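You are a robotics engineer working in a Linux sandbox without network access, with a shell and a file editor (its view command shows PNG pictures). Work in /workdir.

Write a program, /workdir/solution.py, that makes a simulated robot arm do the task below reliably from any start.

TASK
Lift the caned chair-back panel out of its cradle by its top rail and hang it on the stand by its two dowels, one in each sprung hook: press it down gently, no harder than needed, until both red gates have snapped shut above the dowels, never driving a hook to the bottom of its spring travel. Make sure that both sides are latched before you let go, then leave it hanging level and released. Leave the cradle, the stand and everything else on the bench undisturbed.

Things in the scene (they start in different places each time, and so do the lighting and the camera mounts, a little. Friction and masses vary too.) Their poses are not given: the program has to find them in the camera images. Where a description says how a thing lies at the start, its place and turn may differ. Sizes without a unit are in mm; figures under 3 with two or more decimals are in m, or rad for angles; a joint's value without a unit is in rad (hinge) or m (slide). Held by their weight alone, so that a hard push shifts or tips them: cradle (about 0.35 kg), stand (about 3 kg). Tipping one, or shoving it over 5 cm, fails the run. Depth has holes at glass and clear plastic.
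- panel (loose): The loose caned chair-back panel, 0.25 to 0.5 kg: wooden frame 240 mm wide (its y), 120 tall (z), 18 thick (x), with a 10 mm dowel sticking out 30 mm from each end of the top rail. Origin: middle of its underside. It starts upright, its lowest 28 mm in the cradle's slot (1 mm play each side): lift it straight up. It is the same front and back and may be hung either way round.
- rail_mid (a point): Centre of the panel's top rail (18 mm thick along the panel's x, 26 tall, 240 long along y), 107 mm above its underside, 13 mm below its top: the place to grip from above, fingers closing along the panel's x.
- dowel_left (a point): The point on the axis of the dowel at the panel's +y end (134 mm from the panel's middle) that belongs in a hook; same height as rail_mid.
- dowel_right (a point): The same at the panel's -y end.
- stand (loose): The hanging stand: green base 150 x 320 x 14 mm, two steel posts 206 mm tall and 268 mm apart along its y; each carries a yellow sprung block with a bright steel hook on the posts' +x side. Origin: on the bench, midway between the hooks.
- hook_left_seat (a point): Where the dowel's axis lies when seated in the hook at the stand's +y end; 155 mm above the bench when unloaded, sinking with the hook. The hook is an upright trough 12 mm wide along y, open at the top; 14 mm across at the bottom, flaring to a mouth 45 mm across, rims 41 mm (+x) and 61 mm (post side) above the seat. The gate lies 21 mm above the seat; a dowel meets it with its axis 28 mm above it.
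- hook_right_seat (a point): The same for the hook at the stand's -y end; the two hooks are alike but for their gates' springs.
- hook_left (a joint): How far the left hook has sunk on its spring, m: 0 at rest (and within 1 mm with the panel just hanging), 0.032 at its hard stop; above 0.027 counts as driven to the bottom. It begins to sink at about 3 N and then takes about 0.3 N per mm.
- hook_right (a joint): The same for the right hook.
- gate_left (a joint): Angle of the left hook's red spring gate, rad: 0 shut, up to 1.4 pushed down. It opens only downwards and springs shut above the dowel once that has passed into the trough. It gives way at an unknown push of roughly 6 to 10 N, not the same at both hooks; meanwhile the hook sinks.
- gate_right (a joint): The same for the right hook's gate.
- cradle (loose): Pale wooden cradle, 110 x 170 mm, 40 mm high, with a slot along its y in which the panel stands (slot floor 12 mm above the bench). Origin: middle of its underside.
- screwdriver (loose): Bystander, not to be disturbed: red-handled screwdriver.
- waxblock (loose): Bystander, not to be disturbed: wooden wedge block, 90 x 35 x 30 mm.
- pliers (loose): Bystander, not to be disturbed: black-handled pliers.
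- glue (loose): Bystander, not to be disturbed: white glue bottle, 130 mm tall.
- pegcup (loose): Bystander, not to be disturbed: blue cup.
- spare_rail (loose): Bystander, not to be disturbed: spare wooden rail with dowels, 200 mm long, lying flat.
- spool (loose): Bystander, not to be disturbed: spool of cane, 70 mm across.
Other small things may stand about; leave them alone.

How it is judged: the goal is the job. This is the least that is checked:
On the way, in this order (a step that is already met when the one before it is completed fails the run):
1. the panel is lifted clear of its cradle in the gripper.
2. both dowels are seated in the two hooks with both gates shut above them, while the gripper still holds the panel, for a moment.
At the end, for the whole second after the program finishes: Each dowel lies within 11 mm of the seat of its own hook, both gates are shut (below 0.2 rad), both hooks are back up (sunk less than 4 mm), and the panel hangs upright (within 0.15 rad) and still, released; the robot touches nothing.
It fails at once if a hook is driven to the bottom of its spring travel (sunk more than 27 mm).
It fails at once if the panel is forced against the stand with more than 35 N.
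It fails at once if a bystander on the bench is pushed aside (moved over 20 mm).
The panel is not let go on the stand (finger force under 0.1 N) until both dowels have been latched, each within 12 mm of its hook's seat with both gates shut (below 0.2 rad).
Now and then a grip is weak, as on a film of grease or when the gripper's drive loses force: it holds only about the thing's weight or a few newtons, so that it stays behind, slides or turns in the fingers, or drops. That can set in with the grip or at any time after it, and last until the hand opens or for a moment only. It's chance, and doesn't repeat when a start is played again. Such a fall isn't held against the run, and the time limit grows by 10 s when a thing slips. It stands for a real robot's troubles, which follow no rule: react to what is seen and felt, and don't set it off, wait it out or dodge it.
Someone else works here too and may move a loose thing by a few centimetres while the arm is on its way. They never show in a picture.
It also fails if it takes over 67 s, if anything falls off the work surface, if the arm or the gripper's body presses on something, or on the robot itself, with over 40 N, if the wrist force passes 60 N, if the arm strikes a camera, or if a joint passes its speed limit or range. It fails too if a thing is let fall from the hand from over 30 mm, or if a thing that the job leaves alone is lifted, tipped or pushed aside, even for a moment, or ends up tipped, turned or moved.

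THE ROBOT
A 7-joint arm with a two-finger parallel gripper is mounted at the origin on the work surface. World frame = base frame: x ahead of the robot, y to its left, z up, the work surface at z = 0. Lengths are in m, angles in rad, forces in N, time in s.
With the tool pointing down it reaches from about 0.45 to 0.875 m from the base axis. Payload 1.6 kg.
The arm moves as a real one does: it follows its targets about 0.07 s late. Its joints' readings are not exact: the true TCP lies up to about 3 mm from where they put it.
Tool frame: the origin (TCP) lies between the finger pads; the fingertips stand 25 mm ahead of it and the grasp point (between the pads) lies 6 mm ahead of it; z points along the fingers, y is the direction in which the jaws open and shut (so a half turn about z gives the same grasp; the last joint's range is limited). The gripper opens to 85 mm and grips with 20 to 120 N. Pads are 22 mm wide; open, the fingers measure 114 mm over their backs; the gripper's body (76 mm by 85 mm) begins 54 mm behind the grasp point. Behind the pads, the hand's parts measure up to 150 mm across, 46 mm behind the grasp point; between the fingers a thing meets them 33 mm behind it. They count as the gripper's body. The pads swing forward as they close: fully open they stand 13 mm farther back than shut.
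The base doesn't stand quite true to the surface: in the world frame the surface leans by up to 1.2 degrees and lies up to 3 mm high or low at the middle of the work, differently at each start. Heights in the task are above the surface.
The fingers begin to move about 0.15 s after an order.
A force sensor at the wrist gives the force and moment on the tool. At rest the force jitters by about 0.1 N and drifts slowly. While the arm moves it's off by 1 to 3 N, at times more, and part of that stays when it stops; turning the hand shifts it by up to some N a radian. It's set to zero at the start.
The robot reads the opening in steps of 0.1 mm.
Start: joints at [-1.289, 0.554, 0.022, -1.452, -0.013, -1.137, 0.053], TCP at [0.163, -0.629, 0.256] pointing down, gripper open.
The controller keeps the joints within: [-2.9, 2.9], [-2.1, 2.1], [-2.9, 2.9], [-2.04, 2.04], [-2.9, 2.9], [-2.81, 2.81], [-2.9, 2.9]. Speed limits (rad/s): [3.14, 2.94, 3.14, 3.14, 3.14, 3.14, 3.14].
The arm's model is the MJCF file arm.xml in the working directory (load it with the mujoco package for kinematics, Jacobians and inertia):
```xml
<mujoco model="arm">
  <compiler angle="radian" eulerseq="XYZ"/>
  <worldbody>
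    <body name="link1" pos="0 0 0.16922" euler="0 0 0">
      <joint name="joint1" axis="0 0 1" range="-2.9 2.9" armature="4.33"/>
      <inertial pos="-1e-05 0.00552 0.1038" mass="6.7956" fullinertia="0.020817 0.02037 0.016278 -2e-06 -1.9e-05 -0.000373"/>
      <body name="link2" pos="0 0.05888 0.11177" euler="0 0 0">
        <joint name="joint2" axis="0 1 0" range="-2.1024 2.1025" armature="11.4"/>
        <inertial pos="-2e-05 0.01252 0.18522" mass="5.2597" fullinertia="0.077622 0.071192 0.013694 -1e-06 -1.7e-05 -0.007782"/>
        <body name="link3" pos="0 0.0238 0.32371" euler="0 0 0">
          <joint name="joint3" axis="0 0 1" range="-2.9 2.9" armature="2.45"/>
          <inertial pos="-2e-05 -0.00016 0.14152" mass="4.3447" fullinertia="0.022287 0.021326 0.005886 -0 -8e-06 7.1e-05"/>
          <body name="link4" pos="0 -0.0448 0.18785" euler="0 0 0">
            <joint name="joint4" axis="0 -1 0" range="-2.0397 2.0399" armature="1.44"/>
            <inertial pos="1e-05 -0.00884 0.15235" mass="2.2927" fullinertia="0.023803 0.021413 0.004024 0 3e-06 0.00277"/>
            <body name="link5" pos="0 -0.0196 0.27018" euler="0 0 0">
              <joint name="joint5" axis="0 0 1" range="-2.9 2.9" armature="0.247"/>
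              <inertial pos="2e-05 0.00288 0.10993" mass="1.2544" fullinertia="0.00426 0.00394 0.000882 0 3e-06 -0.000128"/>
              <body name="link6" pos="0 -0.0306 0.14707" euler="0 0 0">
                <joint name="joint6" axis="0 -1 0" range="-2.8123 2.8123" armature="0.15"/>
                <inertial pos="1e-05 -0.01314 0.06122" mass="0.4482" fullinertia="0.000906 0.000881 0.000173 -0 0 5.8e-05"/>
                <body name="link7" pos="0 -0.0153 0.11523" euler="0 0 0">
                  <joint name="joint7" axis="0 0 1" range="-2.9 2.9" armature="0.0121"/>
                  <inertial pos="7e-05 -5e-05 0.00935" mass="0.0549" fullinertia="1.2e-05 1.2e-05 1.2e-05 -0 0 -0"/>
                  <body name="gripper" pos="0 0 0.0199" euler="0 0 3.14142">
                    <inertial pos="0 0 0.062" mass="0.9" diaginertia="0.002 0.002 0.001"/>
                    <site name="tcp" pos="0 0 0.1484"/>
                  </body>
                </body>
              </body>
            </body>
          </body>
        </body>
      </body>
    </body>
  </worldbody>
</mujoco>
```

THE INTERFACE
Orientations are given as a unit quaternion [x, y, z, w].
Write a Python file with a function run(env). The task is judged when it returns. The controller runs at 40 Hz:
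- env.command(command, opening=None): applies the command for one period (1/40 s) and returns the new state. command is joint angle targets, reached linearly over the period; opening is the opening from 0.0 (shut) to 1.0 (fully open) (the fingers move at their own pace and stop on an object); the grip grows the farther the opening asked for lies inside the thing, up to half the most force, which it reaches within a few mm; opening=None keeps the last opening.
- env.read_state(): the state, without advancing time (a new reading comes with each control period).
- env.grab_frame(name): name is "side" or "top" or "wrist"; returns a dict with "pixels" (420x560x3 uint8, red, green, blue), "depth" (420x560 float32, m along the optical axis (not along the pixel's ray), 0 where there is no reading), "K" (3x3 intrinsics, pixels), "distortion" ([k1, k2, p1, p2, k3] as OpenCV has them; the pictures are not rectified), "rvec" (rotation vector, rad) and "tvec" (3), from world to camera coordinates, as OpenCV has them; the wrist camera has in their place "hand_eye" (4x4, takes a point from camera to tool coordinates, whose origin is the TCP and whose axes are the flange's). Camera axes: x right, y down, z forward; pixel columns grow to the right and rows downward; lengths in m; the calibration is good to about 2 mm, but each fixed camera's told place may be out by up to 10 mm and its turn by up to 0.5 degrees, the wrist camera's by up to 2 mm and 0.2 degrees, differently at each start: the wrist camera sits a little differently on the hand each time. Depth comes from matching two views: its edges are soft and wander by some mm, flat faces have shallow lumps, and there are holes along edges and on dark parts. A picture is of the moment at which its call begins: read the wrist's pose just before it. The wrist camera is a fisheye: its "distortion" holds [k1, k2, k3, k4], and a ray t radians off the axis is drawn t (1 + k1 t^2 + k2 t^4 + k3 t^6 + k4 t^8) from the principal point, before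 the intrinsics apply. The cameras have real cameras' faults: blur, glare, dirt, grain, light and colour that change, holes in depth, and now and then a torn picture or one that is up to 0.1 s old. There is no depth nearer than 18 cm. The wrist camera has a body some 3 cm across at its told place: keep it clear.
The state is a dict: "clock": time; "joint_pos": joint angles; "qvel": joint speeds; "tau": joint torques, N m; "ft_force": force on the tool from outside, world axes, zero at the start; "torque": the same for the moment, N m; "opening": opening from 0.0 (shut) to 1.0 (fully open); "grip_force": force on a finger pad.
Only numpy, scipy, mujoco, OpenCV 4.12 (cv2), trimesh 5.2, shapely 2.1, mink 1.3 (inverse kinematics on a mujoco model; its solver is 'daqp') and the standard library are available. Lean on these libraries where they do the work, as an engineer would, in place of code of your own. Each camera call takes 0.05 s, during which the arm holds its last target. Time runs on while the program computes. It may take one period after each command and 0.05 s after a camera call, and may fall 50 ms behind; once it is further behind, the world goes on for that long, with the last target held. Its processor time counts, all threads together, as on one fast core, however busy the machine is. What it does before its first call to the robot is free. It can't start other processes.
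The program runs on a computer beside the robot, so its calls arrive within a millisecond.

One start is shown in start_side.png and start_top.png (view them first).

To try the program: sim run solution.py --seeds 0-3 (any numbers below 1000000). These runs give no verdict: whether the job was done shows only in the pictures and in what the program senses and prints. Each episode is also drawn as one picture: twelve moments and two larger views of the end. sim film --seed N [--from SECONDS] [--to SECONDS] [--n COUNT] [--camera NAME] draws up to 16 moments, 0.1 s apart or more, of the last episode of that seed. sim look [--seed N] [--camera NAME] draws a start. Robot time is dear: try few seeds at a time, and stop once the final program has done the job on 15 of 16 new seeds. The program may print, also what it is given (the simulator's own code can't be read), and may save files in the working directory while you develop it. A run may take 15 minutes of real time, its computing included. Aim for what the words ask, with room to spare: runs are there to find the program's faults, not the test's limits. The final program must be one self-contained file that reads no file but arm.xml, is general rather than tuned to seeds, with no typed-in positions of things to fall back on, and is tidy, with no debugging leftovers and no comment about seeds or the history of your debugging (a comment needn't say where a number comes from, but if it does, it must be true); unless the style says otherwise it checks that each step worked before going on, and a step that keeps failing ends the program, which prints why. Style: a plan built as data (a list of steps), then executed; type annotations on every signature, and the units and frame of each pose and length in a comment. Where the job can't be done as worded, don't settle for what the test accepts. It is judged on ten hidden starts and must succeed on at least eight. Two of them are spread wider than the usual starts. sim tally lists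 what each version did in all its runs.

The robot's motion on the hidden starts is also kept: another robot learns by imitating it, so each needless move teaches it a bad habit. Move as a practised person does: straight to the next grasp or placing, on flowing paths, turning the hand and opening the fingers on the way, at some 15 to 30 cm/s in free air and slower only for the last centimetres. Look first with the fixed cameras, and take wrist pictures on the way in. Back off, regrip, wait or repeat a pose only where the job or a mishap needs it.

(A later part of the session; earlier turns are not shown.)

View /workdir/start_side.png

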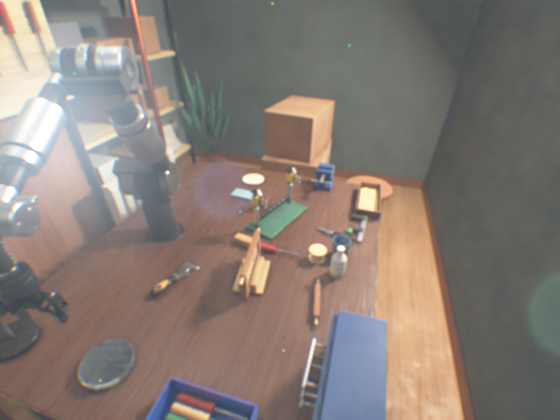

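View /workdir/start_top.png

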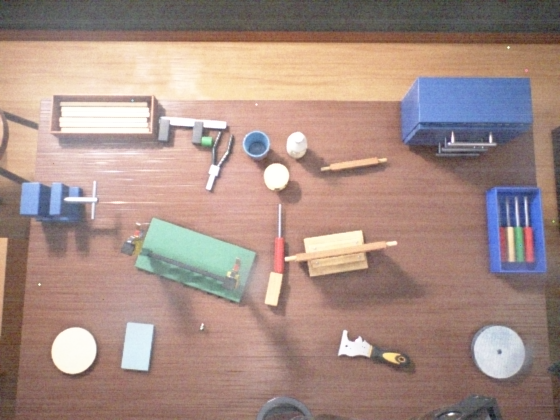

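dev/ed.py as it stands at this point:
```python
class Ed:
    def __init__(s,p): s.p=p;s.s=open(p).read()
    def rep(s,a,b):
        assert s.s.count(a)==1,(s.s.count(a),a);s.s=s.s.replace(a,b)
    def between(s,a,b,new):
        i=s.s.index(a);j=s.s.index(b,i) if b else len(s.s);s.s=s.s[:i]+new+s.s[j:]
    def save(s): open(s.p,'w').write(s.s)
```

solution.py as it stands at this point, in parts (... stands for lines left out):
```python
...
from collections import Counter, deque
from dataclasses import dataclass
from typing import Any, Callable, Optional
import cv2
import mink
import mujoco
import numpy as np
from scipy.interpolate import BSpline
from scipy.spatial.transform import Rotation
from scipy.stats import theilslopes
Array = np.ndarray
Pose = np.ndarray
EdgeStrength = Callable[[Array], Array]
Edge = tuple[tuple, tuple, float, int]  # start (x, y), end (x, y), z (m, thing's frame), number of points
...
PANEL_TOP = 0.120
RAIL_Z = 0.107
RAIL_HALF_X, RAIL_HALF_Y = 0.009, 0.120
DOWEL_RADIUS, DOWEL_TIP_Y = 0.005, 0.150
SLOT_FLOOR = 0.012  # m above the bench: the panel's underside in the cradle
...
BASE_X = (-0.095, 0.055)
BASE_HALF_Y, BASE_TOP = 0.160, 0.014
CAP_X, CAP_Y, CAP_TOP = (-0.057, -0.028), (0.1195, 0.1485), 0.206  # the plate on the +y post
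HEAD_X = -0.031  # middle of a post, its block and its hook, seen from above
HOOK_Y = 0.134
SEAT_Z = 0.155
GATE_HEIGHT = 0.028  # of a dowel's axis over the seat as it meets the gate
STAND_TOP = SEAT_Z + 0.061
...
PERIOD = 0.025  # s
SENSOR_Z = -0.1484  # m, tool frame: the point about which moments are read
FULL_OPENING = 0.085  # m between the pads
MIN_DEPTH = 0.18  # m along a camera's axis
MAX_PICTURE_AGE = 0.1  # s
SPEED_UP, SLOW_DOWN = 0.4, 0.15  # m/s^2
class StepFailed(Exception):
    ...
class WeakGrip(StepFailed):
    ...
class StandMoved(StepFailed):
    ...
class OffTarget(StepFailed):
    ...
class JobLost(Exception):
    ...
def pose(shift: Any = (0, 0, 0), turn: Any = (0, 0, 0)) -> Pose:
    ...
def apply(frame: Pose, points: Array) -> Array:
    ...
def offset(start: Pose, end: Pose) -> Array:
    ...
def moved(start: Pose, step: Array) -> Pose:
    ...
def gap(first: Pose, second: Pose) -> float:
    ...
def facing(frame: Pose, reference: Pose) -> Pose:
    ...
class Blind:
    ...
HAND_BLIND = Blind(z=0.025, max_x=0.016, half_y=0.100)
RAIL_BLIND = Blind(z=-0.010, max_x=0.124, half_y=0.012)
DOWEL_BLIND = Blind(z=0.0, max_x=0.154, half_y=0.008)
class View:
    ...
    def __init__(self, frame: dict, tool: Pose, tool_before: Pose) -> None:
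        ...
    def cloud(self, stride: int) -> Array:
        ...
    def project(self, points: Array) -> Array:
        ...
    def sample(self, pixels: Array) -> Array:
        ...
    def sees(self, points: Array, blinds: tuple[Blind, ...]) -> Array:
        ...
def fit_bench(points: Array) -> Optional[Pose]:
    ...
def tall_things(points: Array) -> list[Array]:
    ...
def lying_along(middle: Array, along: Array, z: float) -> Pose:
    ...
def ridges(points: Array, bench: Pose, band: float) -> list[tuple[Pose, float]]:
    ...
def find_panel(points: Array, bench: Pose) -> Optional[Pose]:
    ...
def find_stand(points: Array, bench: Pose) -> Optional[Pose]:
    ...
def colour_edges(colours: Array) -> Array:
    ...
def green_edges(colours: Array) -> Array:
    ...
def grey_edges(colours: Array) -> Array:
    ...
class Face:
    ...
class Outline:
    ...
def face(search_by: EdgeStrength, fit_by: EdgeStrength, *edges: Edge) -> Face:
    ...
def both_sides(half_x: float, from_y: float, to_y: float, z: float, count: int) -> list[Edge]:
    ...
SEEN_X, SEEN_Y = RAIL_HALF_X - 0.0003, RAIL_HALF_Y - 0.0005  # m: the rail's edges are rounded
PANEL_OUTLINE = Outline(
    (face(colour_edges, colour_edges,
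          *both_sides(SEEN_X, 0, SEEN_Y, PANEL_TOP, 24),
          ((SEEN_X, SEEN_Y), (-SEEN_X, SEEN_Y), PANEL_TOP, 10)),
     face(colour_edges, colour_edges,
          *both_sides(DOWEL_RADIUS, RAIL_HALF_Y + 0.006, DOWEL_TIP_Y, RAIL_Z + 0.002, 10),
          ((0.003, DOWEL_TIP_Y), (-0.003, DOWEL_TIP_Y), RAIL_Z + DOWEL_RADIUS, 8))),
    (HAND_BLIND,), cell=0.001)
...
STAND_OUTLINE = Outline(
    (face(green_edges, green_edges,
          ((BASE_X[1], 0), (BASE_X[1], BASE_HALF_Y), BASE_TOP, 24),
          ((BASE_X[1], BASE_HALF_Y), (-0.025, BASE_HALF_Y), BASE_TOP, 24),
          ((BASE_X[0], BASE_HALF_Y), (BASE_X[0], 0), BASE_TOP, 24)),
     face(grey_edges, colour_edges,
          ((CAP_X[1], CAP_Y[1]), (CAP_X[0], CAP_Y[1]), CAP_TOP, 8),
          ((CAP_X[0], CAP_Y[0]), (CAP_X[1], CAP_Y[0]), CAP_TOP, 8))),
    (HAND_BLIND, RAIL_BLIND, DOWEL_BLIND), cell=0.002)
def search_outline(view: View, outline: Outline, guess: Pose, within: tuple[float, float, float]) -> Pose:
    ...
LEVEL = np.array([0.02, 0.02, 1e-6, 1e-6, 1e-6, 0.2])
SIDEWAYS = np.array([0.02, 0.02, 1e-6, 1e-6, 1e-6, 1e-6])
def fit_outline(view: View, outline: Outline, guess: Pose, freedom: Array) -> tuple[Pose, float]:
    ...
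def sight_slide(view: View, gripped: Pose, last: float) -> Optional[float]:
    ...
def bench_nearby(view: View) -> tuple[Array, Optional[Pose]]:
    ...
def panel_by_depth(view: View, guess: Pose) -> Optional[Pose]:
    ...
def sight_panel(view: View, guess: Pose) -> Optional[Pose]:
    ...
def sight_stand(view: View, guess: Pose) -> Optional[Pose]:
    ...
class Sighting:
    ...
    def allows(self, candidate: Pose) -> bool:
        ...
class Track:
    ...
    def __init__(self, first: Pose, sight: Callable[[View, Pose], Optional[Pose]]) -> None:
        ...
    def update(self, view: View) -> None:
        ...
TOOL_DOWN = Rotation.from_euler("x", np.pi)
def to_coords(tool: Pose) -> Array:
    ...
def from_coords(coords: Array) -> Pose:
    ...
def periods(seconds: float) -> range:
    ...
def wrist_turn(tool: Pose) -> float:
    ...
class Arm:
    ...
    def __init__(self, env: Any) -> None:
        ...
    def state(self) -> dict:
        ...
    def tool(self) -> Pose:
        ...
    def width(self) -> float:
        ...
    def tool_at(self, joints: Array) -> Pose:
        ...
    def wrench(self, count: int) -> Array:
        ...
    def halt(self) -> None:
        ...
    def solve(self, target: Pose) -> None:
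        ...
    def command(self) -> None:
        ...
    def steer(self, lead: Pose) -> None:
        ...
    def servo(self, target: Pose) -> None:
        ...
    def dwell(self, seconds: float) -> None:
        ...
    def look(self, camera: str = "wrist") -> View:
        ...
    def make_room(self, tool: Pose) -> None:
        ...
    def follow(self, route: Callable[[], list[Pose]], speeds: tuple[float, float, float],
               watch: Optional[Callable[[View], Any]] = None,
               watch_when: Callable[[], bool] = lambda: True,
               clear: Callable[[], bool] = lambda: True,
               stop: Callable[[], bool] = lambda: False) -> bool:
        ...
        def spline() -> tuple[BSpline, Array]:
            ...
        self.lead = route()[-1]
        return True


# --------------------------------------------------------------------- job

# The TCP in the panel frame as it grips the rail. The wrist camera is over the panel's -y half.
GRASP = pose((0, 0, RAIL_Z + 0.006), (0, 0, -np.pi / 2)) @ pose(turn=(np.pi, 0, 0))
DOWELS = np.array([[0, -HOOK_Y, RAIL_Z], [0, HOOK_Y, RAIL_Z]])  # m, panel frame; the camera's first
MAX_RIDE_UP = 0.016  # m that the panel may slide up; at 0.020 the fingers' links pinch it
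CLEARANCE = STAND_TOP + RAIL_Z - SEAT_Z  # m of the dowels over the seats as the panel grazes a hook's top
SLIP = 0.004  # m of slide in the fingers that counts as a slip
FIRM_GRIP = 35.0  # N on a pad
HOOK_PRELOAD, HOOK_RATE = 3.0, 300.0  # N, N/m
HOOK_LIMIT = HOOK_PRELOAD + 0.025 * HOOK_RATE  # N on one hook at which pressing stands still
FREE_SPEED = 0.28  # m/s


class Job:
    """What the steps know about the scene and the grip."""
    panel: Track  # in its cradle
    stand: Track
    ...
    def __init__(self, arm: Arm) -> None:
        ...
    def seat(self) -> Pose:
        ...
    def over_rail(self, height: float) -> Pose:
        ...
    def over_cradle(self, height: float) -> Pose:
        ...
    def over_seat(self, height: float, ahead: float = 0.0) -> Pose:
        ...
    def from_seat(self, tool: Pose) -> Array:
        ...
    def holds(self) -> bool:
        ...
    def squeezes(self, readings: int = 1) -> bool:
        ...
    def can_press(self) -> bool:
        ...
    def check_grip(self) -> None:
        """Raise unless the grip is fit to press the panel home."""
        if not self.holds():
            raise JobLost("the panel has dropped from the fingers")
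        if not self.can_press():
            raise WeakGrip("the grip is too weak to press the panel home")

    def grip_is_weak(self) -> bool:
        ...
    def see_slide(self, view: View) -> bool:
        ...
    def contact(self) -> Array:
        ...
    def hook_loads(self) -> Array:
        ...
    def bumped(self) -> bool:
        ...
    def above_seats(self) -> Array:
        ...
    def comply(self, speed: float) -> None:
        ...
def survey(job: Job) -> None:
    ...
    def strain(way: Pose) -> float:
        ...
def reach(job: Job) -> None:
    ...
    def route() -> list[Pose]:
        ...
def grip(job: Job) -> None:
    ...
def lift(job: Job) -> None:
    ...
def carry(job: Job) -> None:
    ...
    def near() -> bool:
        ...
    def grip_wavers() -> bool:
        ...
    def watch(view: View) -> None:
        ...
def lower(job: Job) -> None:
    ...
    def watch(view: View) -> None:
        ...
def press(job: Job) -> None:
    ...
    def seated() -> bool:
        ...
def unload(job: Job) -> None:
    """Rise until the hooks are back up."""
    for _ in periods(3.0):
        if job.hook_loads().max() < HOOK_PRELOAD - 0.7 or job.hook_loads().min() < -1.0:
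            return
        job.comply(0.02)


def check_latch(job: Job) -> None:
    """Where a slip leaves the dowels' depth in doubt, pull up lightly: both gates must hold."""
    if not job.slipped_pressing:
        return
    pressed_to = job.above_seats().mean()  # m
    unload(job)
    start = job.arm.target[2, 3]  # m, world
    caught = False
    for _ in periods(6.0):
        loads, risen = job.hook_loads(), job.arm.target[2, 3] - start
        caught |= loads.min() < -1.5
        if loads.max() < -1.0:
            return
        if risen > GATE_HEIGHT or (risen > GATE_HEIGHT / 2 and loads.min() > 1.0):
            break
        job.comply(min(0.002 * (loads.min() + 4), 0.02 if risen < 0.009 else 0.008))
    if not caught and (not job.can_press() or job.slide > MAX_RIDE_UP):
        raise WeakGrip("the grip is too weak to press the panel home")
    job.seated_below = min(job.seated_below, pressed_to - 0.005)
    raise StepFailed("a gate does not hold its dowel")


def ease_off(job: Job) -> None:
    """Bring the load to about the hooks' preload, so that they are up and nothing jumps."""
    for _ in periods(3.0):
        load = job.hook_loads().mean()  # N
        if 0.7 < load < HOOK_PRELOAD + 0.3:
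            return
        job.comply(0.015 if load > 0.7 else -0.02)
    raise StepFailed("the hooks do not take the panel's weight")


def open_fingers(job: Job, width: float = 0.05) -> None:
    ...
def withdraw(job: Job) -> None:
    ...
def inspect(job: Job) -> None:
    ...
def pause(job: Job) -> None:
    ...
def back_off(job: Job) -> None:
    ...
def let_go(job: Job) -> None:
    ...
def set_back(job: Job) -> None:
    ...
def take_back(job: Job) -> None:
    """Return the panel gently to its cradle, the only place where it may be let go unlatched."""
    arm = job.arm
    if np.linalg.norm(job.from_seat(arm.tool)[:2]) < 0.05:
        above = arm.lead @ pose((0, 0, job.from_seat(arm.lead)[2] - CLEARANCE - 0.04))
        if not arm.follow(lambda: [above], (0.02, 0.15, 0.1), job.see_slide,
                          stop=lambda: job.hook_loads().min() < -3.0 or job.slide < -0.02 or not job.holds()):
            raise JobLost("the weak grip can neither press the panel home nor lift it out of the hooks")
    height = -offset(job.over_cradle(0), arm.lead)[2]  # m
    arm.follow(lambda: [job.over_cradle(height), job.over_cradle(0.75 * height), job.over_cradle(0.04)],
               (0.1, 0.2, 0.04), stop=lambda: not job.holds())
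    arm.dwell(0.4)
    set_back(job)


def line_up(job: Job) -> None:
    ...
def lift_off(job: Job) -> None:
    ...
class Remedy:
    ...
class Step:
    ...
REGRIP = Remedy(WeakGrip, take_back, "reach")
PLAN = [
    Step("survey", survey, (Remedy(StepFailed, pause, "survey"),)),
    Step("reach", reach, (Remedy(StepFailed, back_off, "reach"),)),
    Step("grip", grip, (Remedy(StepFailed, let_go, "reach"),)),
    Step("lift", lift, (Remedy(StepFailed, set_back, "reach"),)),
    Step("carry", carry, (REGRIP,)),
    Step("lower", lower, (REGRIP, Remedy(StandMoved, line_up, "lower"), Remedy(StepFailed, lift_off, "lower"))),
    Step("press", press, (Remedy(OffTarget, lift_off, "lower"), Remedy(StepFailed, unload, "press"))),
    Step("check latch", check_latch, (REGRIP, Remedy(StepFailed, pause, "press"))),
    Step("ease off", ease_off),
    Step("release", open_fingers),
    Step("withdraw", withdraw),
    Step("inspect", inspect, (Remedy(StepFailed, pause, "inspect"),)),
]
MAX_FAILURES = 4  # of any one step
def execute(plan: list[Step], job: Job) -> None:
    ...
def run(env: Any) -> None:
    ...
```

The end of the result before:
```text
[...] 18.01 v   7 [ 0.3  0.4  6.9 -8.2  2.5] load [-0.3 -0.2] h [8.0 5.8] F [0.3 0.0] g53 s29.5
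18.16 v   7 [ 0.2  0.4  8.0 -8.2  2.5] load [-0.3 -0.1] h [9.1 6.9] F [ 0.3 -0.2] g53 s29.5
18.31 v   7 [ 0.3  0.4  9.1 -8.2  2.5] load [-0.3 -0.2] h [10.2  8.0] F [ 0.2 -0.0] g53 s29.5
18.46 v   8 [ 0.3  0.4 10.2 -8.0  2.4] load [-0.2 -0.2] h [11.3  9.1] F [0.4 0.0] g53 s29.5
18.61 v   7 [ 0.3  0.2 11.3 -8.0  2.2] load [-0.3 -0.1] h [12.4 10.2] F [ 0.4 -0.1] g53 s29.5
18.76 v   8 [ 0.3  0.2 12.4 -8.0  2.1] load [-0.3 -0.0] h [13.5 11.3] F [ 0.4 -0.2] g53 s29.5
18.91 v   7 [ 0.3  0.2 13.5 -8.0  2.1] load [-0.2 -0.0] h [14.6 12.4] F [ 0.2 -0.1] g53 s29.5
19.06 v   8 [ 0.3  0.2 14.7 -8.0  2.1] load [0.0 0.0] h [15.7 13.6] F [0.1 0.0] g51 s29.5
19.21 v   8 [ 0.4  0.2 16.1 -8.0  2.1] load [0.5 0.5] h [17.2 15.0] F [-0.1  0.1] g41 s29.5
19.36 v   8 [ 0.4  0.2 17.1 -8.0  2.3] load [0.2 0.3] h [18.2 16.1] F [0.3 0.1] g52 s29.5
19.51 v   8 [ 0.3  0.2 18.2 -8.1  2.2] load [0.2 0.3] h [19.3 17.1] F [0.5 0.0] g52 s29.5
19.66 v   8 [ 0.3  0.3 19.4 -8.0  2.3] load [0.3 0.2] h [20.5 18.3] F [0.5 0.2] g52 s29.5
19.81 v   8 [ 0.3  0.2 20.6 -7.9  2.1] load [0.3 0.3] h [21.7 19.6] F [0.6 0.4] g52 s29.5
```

```bash
cd /workdir; python - <<'E'
import sys;sys.path.insert(0,'dev')
from ed import Ed
e=Ed('solution.py')
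e.rep("RAIL_Z + 0.006), (0, 0, -np.pi","RAIL_Z + 0.009), (0, 0, -np.pi")
e.between("MAX_RIDE_UP =","\n","MAX_RIDE_UP = 0.012  # m that the rail may slide up the pads and still be gripped well")
e.between("    caught = False\n","        raise WeakGrip",'''    limit, caught, held = 0.021, False, 0  # m to rise; whether a gate has caught; periods that both have
    for _ in periods(5.0):
        loads, risen = job.hook_loads(), job.arm.target[2, 3] - start
        held = held + 1 if loads.max() < -PULL else 0
        if held == 3:
            return
        if not caught and loads.sum() < -PULL and risen > 0.005:
            limit, caught = risen + 0.006, True
        if risen > limit:
            break
        job.comply(min(0.002 * (loads.min() + 3 * PULL), 0.02 if risen < 0.009 else 0.008))
    if not caught and (not job.can_press() or job.slide > 2 * SLIP):
''')
e.rep("FREE_SPEED =","PULL = 2.5  # N that a gate must hold to count as latched\nFREE_SPEED =")
e.between("        load = job.hook_loads().mean()","    raise StepFailed(\"the hooks do not",'''        loads = job.hook_loads()
        if loads.min() > 0.7 and loads.mean() < HOOK_PRELOAD + 0.3:
            return
        job.comply(0.015 if loads.mean() > HOOK_PRELOAD else -0.02)
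''')
e.rep("job.hook_loads().min() < -3.0 or","job.hook_loads().sum() < -2 * PULL or")
e.rep("job.hook_loads().min() < -1.0:","job.hook_loads().min() < -PULL:")
e.save()
E
cat solution.py dev/wrap.py dev/weak.py > dev/try.py; sim run dev/try.py --seeds 4-6 | grep -v -e drawn -e printed; sed -n '/^# -* motion/,$p' solution.py | head -420
```

```text
seed 4: ran (24.09 s, 0.07 s of it while the program computed)
  peaks (forces smoothed over 0.04 s; joint_speed as a share of its limit): {'wrist_N': 47.14, 'joint_speed': 0.24}
    'check latch' failed at 14.9 s: the grip is too weak to press the panel home
    Stopped: the panel does not go back into its slot
    tag 0.01428 grip 4.4 lift 5.1 carry 5.9 lower 8.3 press 9.5 check 11.5
    peak [7.3 6.6] end h [37.2 34.2] xyz/yaw [ 1.1  0.  35.7 -3.3] inhand [-1.2  0.9] blind 3 slip True 16
seed 5: ran (20.38 s, 0.06 s of it while the program computed)
  peaks (forces smoothed over 0.04 s; joint_speed as a share of its limit): {'wrist_N': 11.49, 'joint_speed': 0.23}
    'check latch' failed at 12.6 s: a gate does not hold its dowel
    'inspect' failed at 18.5 s: the dowels lie [28.  0.] mm above their seats
    'inspect' failed at 18.6 s: the dowels lie [28.  0.] mm above their seats
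    'inspect' failed at 18.8 s: the dowels lie [27.  0.] mm above their seats
    'inspect' failed at 18.9 s: the dowels lie [27.  0.] mm above their seats
    Stopped: 'inspect' cannot be made to work: the dowels lie [27.  0.] mm above their seats
    tag 0.01045 grip 4.3 lift 5.1 carry 5.9 lower 7.9 press 9.2 check 10.6 press 12.7 check 13.3 ease  15.4 relea 17.1 withd 17.3 inspe 18.5 inspe 18.6 inspe 18.8 inspe 18.9
    peak [6.9 5.7] end h [1.1 0.3] xyz/yaw [ 0.  -0.6 -0.3  3.6] inhand [0.2 0. ] blind 2 slip True 23
seed 6: ran (14.66 s, 0.06 s of it while the program computed)
  peaks (forces smoothed over 0.04 s; joint_speed as a share of its limit): {'wrist_N': 21.18, 'joint_speed': 0.27}
    Done: the panel hangs latched on the stand.
    tag -0.01477 grip 3.1 lift 3.9 carry 4.7 lower 6.9 press 8.2 check 9.9 ease  10.9 relea 11.8 withd 12.0 inspe 13.2
    peak [7.  6.1] end h [-7.4  1.7] xyz/yaw [ 0.5 -0.  -2.9 -0.9] inhand [ 0.4 -0. ] blind 0 slip True 3
3 run
# ------------------------------------------------------------------ motion

TOOL_DOWN = Rotation.from_euler("x", np.pi)


def to_coords(tool: Pose) -> Array:
    """World x, y, z (m), yaw, pitch, roll (rad) of the TCP; yaw is kept within the wrist's one turn."""
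    angles = (Rotation.from_matrix(tool[:3, :3]) * TOOL_DOWN).as_euler("ZYX")
    bearing = np.arctan2(tool[1, 3], tool[0, 3])
    angles[0] = bearing + (angles[0] - bearing + np.pi) % (2 * np.pi) - np.pi
    return np.r_[tool[:3, 3], angles]


def from_coords(coords: Array) -> Pose:
    """The inverse of to_coords()."""
    return pose(coords[:3], (Rotation.from_euler("ZYX", coords[3:]) * TOOL_DOWN).as_rotvec())


def periods(seconds: float) -> range:
    """The control periods in so many seconds."""
    return range(round(seconds / PERIOD))


def wrist_turn(tool: Pose) -> float:
    """About how far the last joint is from its middle (rad) at a TCP pose."""
    return abs(to_coords(tool)[3] - np.arctan2(tool[1, 3], tool[0, 3]))


class Arm:
    """The robot. Its target is a running average of `lead`, so that one move flows into the next."""

    def __init__(self, env: Any) -> None:
        model = mujoco.MjModel.from_xml_path("arm.xml")
        self.measured, self.solver = mink.Configuration(model), mink.Configuration(model)
        self.tcp_task = mink.FrameTask("tcp", "site", position_cost=1.0, orientation_cost=1.0)
        self.elbow_task = mink.PostureTask(model, cost=np.array([0, 0, 0.002, 0, 0, 0, 0]), gain=0.1)
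        self.limits = [mink.ConfigurationLimit(model, gain=0.5, min_distance_from_limits=0.02),
                       mink.VelocityLimit(model, {f"joint{n}": 2.4 for n in range(1, 8)})]
        self.env = env
        self.states: deque[dict] = deque([env.read_state()], maxlen=20)
        self.since_picture = 0  # periods
        self.solver.update(self.state["joint_pos"])
        self.swivel = self.wanted_swivel = float(self.state["joint_pos"][2])  # rad, joint 3
        self.opening: Optional[float] = None
        self.window = np.hanning(16)[1:-1] / np.hanning(16).sum()
        self.trail: deque[Array] = deque(maxlen=len(self.window))
        self.target = self.tool
        self.halt()

    @property
    def state(self) -> dict:
        """The latest reading."""
        return self.states[-1]

    @property
    def tool(self) -> Pose:
        """The TCP's pose by the joints' readings."""
        return self.tool_at(self.state["joint_pos"])

    @property
    def width(self) -> float:
        """The gap between the pads, m."""
        return self.state["opening"] * FULL_OPENING

    def tool_at(self, joints: Array) -> Pose:
        """The TCP's pose at the given joint angles (rad)."""
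        self.measured.update(joints)
        return self.measured.get_transform_frame_to_world("tcp", "site").as_matrix()

    def wrench(self, count: int) -> Array:
        """Force (N) and moment (N m) on the tool in world axes, over the last `count` readings."""
        return np.mean([np.r_[state["ft_force"], state["torque"]] for state in list(self.states)[-count:]], axis=0)

    def halt(self) -> None:
        """Drop the motion that is still to come."""
        self.lead = self.target
        self.trail.extend([to_coords(self.target)] * len(self.window))

    def solve(self, target: Pose) -> None:
        """Advance the joint targets by one period, to the TCP pose `target`."""
        self.target = target
        self.swivel += np.clip(self.wanted_swivel - self.swivel, -0.4 * PERIOD, 0.4 * PERIOD)
        self.elbow_task.set_target(np.full(7, self.swivel))
        self.tcp_task.set_target(mink.SE3.from_matrix(target))
        for _ in range(2):
            speeds = mink.solve_ik(self.solver, [self.tcp_task, self.elbow_task], PERIOD / 2, "daqp",
                                   limits=self.limits)
            self.solver.integrate_inplace(speeds, PERIOD / 2)

    def command(self) -> None:
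        """Send the joint targets and the opening, and read the state one period later."""
        self.states.append(self.env.command(self.solver.q, self.opening))
        self.since_picture += 1

    def steer(self, lead: Pose) -> None:
        """Advance the smoothed target by one period towards the TCP pose `lead`."""
        self.lead = lead
        self.trail.append(to_coords(lead))
        self.solve(from_coords(self.window @ np.array(self.trail)))

    def servo(self, target: Pose) -> None:
        """Command a TCP pose for one period without smoothing, for work in contact."""
        self.solve(target)
        self.halt()
        self.command()

    def dwell(self, seconds: float) -> None:
        """Let the motion under way run out."""
        for _ in periods(seconds):
            self.steer(self.lead)
            self.command()

    def look(self, camera: str = "wrist") -> View:
        """Take a picture."""
        now = self.env.read_state()
        frame = self.env.grab_frame(camera)
        before = min(self.states, key=lambda state: abs(now["clock"] - MAX_PICTURE_AGE - state["clock"]))
        self.since_picture = 0
        return View(frame, self.tool_at(now["joint_pos"]), self.tool_at(before["joint_pos"]))

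    def make_room(self, tool: Pose) -> None:
        """Start swinging the elbow out if the TCP pose is too near the base to reach otherwise."""
        wrist, shoulder = apply(tool, np.array([0, 0, -0.284])), (0, 0, 0.281)  # m, world
        lacking = 0.515 - np.linalg.norm(wrist - shoulder)  # m; a radian of swivel gains about 0.09
        self.wanted_swivel = min(self.wanted_swivel, max(-1.2, -lacking / 0.09))

    def follow(self, route: Callable[[], list[Pose]], speeds: tuple[float, float, float],
               watch: Optional[Callable[[View], Any]] = None,
               watch_when: Callable[[], bool] = lambda: True,
               clear: Callable[[], bool] = lambda: True,
               stop: Callable[[], bool] = lambda: False) -> bool:
        """Lead the TCP along a spline whose control poses, `route()`, may change with each picture.

        `speeds` are those at the start, at most, and at the end (m/s). `watch` is handed wrist
        pictures while `watch_when()` holds. The lead waits while the way is not `clear()`.
        Returns False, with the arm halted, if `stop()` cut the move short.
        """
        from_goal = to_coords(self.lead) - to_coords(route()[-1])

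        def spline() -> tuple[BSpline, Array]:
            """The path in to_coords() terms, and the distance along it (m) at `marks`."""
            controls = [to_coords(control) for control in route()]
            controls.insert(0, controls[-1] + from_goal)  # a moved goal takes the whole path along
            degree = min(2, len(controls) - 1)
            knots = np.r_[[0] * degree, np.linspace(0, 1, len(controls) - degree + 1), [1] * degree]
            curve = BSpline(knots, controls, degree)
            steps = np.diff(curve(marks), axis=0) * (1, 1, 1, 0.2, 0.2, 0.2)
            return curve, np.r_[0, np.cumsum(np.linalg.norm(steps, axis=1) + 1e-9)]

        marks = np.linspace(0, 1, 200)
        curve, distance = spline()
        progress, waited, catch_up = 0.0, 0.0, False
        while progress < 1 or not clear():
            waited = 0.0 if clear() else waited + PERIOD
            if waited > 1.0:
                raise StepFailed("the wrist pictures do not confirm where to go")
            picture_due = bool(watch and watch_when() and self.since_picture >= (2 if waited else 8))
            # A picture holds the arm for two periods: a double stride on each side keeps the pace.
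            for _ in range(1 + (picture_due or catch_up)):
                done = np.interp(progress, marks, distance)
                speed = min(np.sqrt(speeds[0] ** 2 + 2 * SPEED_UP * done), 0 if waited else speeds[1],
                            np.sqrt(speeds[2] ** 2 + 2 * SLOW_DOWN * (distance[-1] - done)))
                progress = float(np.interp(done + speed * PERIOD, distance, marks))
                self.steer(from_coords(curve(progress)))
            self.command()
            catch_up = picture_due
            if picture_due and not stop():
                watch(self.look())
                curve, distance = spline()
            if stop():
                self.halt()
                return False
        self.lead = route()[-1]
        return True


# --------------------------------------------------------------------- job

# The TCP in the panel frame as it grips the rail. The wrist camera is over the panel's -y half.
GRASP = pose((0, 0, RAIL_Z + 0.009), (0, 0, -np.pi / 2)) @ pose(turn=(np.pi, 0, 0))
DOWELS = np.array([[0, -HOOK_Y, RAIL_Z], [0, HOOK_Y, RAIL_Z]])  # m, panel frame; the camera's first
MAX_RIDE_UP = 0.012  # m that the rail may slide up the pads and still be gripped well
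CLEARANCE = STAND_TOP + RAIL_Z - SEAT_Z  # m of the dowels over the seats as the panel grazes a hook's top
SLIP = 0.004  # m of slide in the fingers that counts as a slip
FIRM_GRIP = 35.0  # N on a pad
HOOK_PRELOAD, HOOK_RATE = 3.0, 300.0  # N, N/m
HOOK_LIMIT = HOOK_PRELOAD + 0.025 * HOOK_RATE  # N on one hook at which pressing stands still
PULL = 2.5  # N that a gate must hold to count as latched
FREE_SPEED = 0.28  # m/s


class Job:
    """What the steps know about the scene and the grip."""
    panel: Track  # in its cradle
    stand: Track
    cradled: Pose  # the panel as it was gripped

    def __init__(self, arm: Arm) -> None:
        self.arm = arm
        self.grasp = GRASP  # the TCP in the panel frame, as gripped
        self.slide = 0.0  # m that the panel has since moved up (panel z) in the fingers
        self.last_seen_slide = 0.0  # m
        self.slipped_pressing = False
        self.met_at = np.full(2, -np.inf)  # m above its seat at which each dowel first bore on its hook
        self.seated_below = 0.0  # m: after a slip, the dowels' mean height at which to try a pull
        self.tare = np.zeros(6)  # the wrench (N, N m, world axes) with the panel in free air

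    @property
    def seat(self) -> Pose:
        """Midway between the unloaded seats, with the axes that the hung panel will have."""
        return facing(self.stand.pose, self.panel.pose) @ pose((0, 0, SEAT_Z))

    def over_rail(self, height: float) -> Pose:
        """The TCP `height` (m) above its grasp on the cradled panel."""
        return self.panel.pose @ pose((0, 0, height)) @ GRASP

    def over_cradle(self, height: float) -> Pose:
        """The TCP holding the panel `height` (m) above where it stood."""
        return self.cradled @ pose((0, 0, height - self.slide)) @ self.grasp

    def over_seat(self, height: float, ahead: float = 0.0) -> Pose:
        """The TCP holding the dowels `height` above their seats and `ahead` along x (m, seat frame)."""
        return self.seat @ pose((ahead, 0, height - RAIL_Z - self.slide)) @ self.grasp

    def from_seat(self, tool: Pose) -> Array:
        """Where a TCP pose holds the rail's middle (m, seat frame)."""
        return apply(np.linalg.inv(self.seat) @ tool @ np.linalg.inv(self.grasp), np.array([0, 0, RAIL_Z + self.slide]))

    def holds(self) -> bool:
        """Whether the pads bear on something as thick as the rail."""
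        return (abs(self.arm.width - 2 * RAIL_HALF_X) < 0.005
                and any(state["grip_force"] > 0.5 for state in list(self.arm.states)[-6:]))

    def squeezes(self, readings: int = 1) -> bool:
        """Whether the pads had their force in any of the last so many readings."""
        return any(state["grip_force"] > FIRM_GRIP for state in list(self.arm.states)[-readings:])

    def can_press(self) -> bool:
        """Whether the panel is held, and by a grip that has not gone weak for good."""
        return self.holds() and self.squeezes(10)

    def check_grip(self) -> None:
        """Raise unless the grip is fit to press the panel home."""
        if not self.holds():
            raise JobLost("the panel has dropped from the fingers")
        if not self.can_press():
            raise WeakGrip("the grip is too weak to press the panel home")

    def grip_is_weak(self) -> bool:
        """Whether the pads have lost their force or the panel has slid."""
        return abs(self.slide) > SLIP or not self.squeezes()

    def see_slide(self, view: View) -> bool:
        """Update the slide, for which two pictures must agree; True if this one bears it out."""
        seen = sight_slide(view, view.tool @ np.linalg.inv(self.grasp), self.slide)
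        if seen is None:
            return False
        agreed = float(np.median([self.slide, self.last_seen_slide, seen]))
        if abs(agreed - self.slide) > SLIP / 2:
            self.slide = agreed
        self.last_seen_slide = seen
        return abs(seen - self.slide) < SLIP

    def contact(self) -> Array:
        """Force (N) and moment about the TCP (N m) that the surroundings put on the panel; seat axes."""
        wrench, axes = self.arm.wrench(2) - self.tare, self.seat[:3, :3]
        moment = wrench[3:] + np.cross(SENSOR_Z * self.arm.tool[:3, 2], wrench[:3])
        return np.r_[wrench[:3] @ axes, moment @ axes]

    def hook_loads(self) -> Array:
        """The upward force on each dowel, N."""
        contact = self.contact()
        return (contact[2] + contact[3] / DOWELS[:, 1]) / 2

    def bumped(self) -> bool:
        """Whether the panel, meant to be in free air, is touching something."""
        return self.hook_loads().max() > 3.5 or np.linalg.norm(self.contact()[:2]) > 5.0

    def above_seats(self) -> Array:
        """Each dowel's height (m) over its seat as that has sunk, had the panel not slid."""
        dowels = apply(np.linalg.inv(self.seat) @ self.arm.tool @ np.linalg.inv(self.grasp), DOWELS)
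        return dowels[:, 2] + np.maximum(self.hook_loads() - HOOK_PRELOAD, 0) / HOOK_RATE

    def comply(self, speed: float) -> None:
        """Move up at `speed` (m/s) for one period, yielding to the hooks' sideways push.

        A slip may leave the panel askew in the fingers, so after one the hand rolls as well.
        """
        roll = self.slipped_pressing or abs(self.slide) > 1.5 * SLIP
        dead_band = np.array([0.7, 2.0, 0, 0.1, 0, 0.07])  # N, N m
        gain = np.array([0.003, 0.002, 0, 0.25 * roll, 0, 0.1])  # m/s per N, rad/s per N m
        most = np.array([0.025, 0.01, 0, 0.15, 0, 0.08])  # m/s, rad/s
        contact = self.contact()
        rates = np.clip(gain * (contact - np.clip(contact, -dead_band, dead_band)), -most, most)
        rates[2] = speed
        on_rail = pose((0, 0, -RAIL_Z)) @ self.grasp  # the TCP, from the rail's middle
        rail = offset(self.seat, self.arm.target @ np.linalg.inv(on_rail)) + rates * PERIOD
        rail[3:] = np.clip(rail[3:], -0.15, 0.15)
        self.arm.servo(moved(self.seat, rail) @ on_rail)
        if not self.holds():
            raise JobLost("the panel has left the fingers on the stand")


def survey(job: Job) -> None:
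    """Find the panel and the stand with the top camera and choose which way round to grip."""
    points = job.arm.look("top").cloud(1)
    bench = fit_bench(points[::23])
    if bench is None:
        raise StepFailed("the top camera does not show the bench")
    panel, stand = find_panel(points, bench), find_stand(points, bench)
    if panel is None or stand is None:
        raise StepFailed(f"the top camera does not show the {'panel' if panel is None else 'stand'}")

    def strain(way: Pose) -> float:
        """The last joint's greatest turn (rad) for a panel pose; all within its range count alike."""
        return max(2.7, wrist_turn(way @ GRASP), wrist_turn(facing(stand, way) @ GRASP))

    panel = facing(panel, job.arm.tool @ np.linalg.inv(GRASP))
    panel = min((panel, panel @ pose(turn=(0, 0, np.pi))), key=strain)
    job.panel, job.stand = Track(panel, sight_panel), Track(stand, sight_stand)


def reach(job: Job) -> None:
    """Swing over to the panel and down round its rail, correcting by wrist pictures on the way."""
    arm = job.arm
    start, tare = arm.lead, arm.wrench(4)
    away = offset(job.over_rail(0), start)  # m, rad, in the tool frame of the grasp

    def route() -> list[Pose]:
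        """Above the stand's height and clear of the robot's base, then straight down."""
        arm.make_room(job.over_rail(0))
        if np.linalg.norm(away[:2]) < 0.1:
            return [job.over_rail(-0.7 * away[2]), job.over_rail(0)]
        middle = (to_coords(start) + to_coords(job.over_rail(0))) / 2
        middle[:2] *= max(1, 0.52 / np.linalg.norm(middle[:2]))
        middle[2] = STAND_TOP + 0.085
        return [from_coords(middle), job.over_rail(0.17), job.over_rail(0.04), job.over_rail(0)]

    arrived = arm.follow(
        route, (FREE_SPEED, FREE_SPEED, 0.04), job.panel.update,
        watch_when=lambda: np.linalg.norm(offset(job.over_rail(0), arm.tool)[:2]) < 0.1,
        clear=lambda: job.panel.sure or gap(job.over_rail(0), arm.lead) > 0.07,
        stop=lambda: (arm.wrench(2) - tare)[2] > 8)
    if not arrived:
        raise StepFailed("the hand met something on its way to the rail")


def grip(job: Job) -> None:
    """Close on the rail and see exactly where the panel sits in the fingers."""
    arm = job.arm
    arm.opening = 0.0
    for _ in periods(1.0):
        arm.dwell(PERIOD)
        if arm.state["grip_force"] > FIRM_GRIP:
            break
    arm.dwell(MAX_PICTURE_AGE)
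    job.slide = job.last_seen_slide = 0.0
    if not job.holds() or job.grip_is_weak():
        raise StepFailed("the fingers have no firm hold of the rail")
    view = arm.look()
    meant = view.tool @ np.linalg.inv(GRASP)
    seen, matched = fit_outline(view, PANEL_OUTLINE, search_outline(view, PANEL_OUTLINE, meant, (0.004, 0.04, 0)),
                                SIDEWAYS)
    centred = gap(seen, meant) < 0.010
    if matched > 0.72 and not centred:
        job.panel.pose = seen
        raise StepFailed("the rail is gripped off its middle")
    job.cradled = seen if matched > 0.4 and centred else meant
    job.grasp = np.linalg.inv(job.cradled) @ view.tool


def lift(job: Job) -> None:
    """Draw the panel straight up out of the slot, watching that it comes along."""
    goal = job.over_cradle(0.12)
    if not job.arm.follow(lambda: [goal], (0.05, 0.22, 0.22), job.see_slide,
                          stop=lambda: job.grip_is_weak() or not job.holds()):
        raise StepFailed("the grip is too weak to lift the panel")


def carry(job: Job) -> None:
    """Arc over the nearer post to above the hooks, sighting the stand on the way in."""
    arm = job.arm

    def near() -> bool:
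        """Whether the stand is in the wrist camera's view."""
        return bool(np.linalg.norm(offset(job.seat, arm.tool)[:2]) < 0.1)

    def grip_wavers() -> bool:
        """Whether the pads' force has just changed, as it does when the panel slides."""
        return bool(np.ptp([state["grip_force"] for state in arm.states]) > 5.0)

    def watch(view: View) -> None:
        """Follow the panel in the fingers and the stand on the bench."""
        job.see_slide(view)
        if near():
            job.stand.update(view)

    arm.make_room(job.over_seat(-0.01))
    arm.follow(lambda: [job.over_cradle(STAND_TOP + 0.03), job.over_seat(CLEARANCE + 0.045),
                        job.over_seat(CLEARANCE + 0.015)],
               (0.22, FREE_SPEED, 0.12), watch,
               watch_when=lambda: near() or grip_wavers(),
               stop=lambda: not job.can_press())
    job.check_grip()
    job.tare = arm.wrench(20)


def lower(job: Job) -> None:
    """Go down between the hooks until the dowels are in their mouths, still watching the stand."""
    arm = job.arm
    aimed_at = job.seat

    def watch(view: View) -> None:
        """Follow the panel in the fingers and the stand on the bench."""
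        job.see_slide(view)
        job.stand.update(view)
        if np.linalg.norm(offset(aimed_at, job.seat)[:2]) > 0.008:
            raise StandMoved("the stand is not where it was")

    arrived = arm.follow(lambda: [job.over_seat(GATE_HEIGHT + 0.006)], (0.12, 0.16, 0.035), watch,
```

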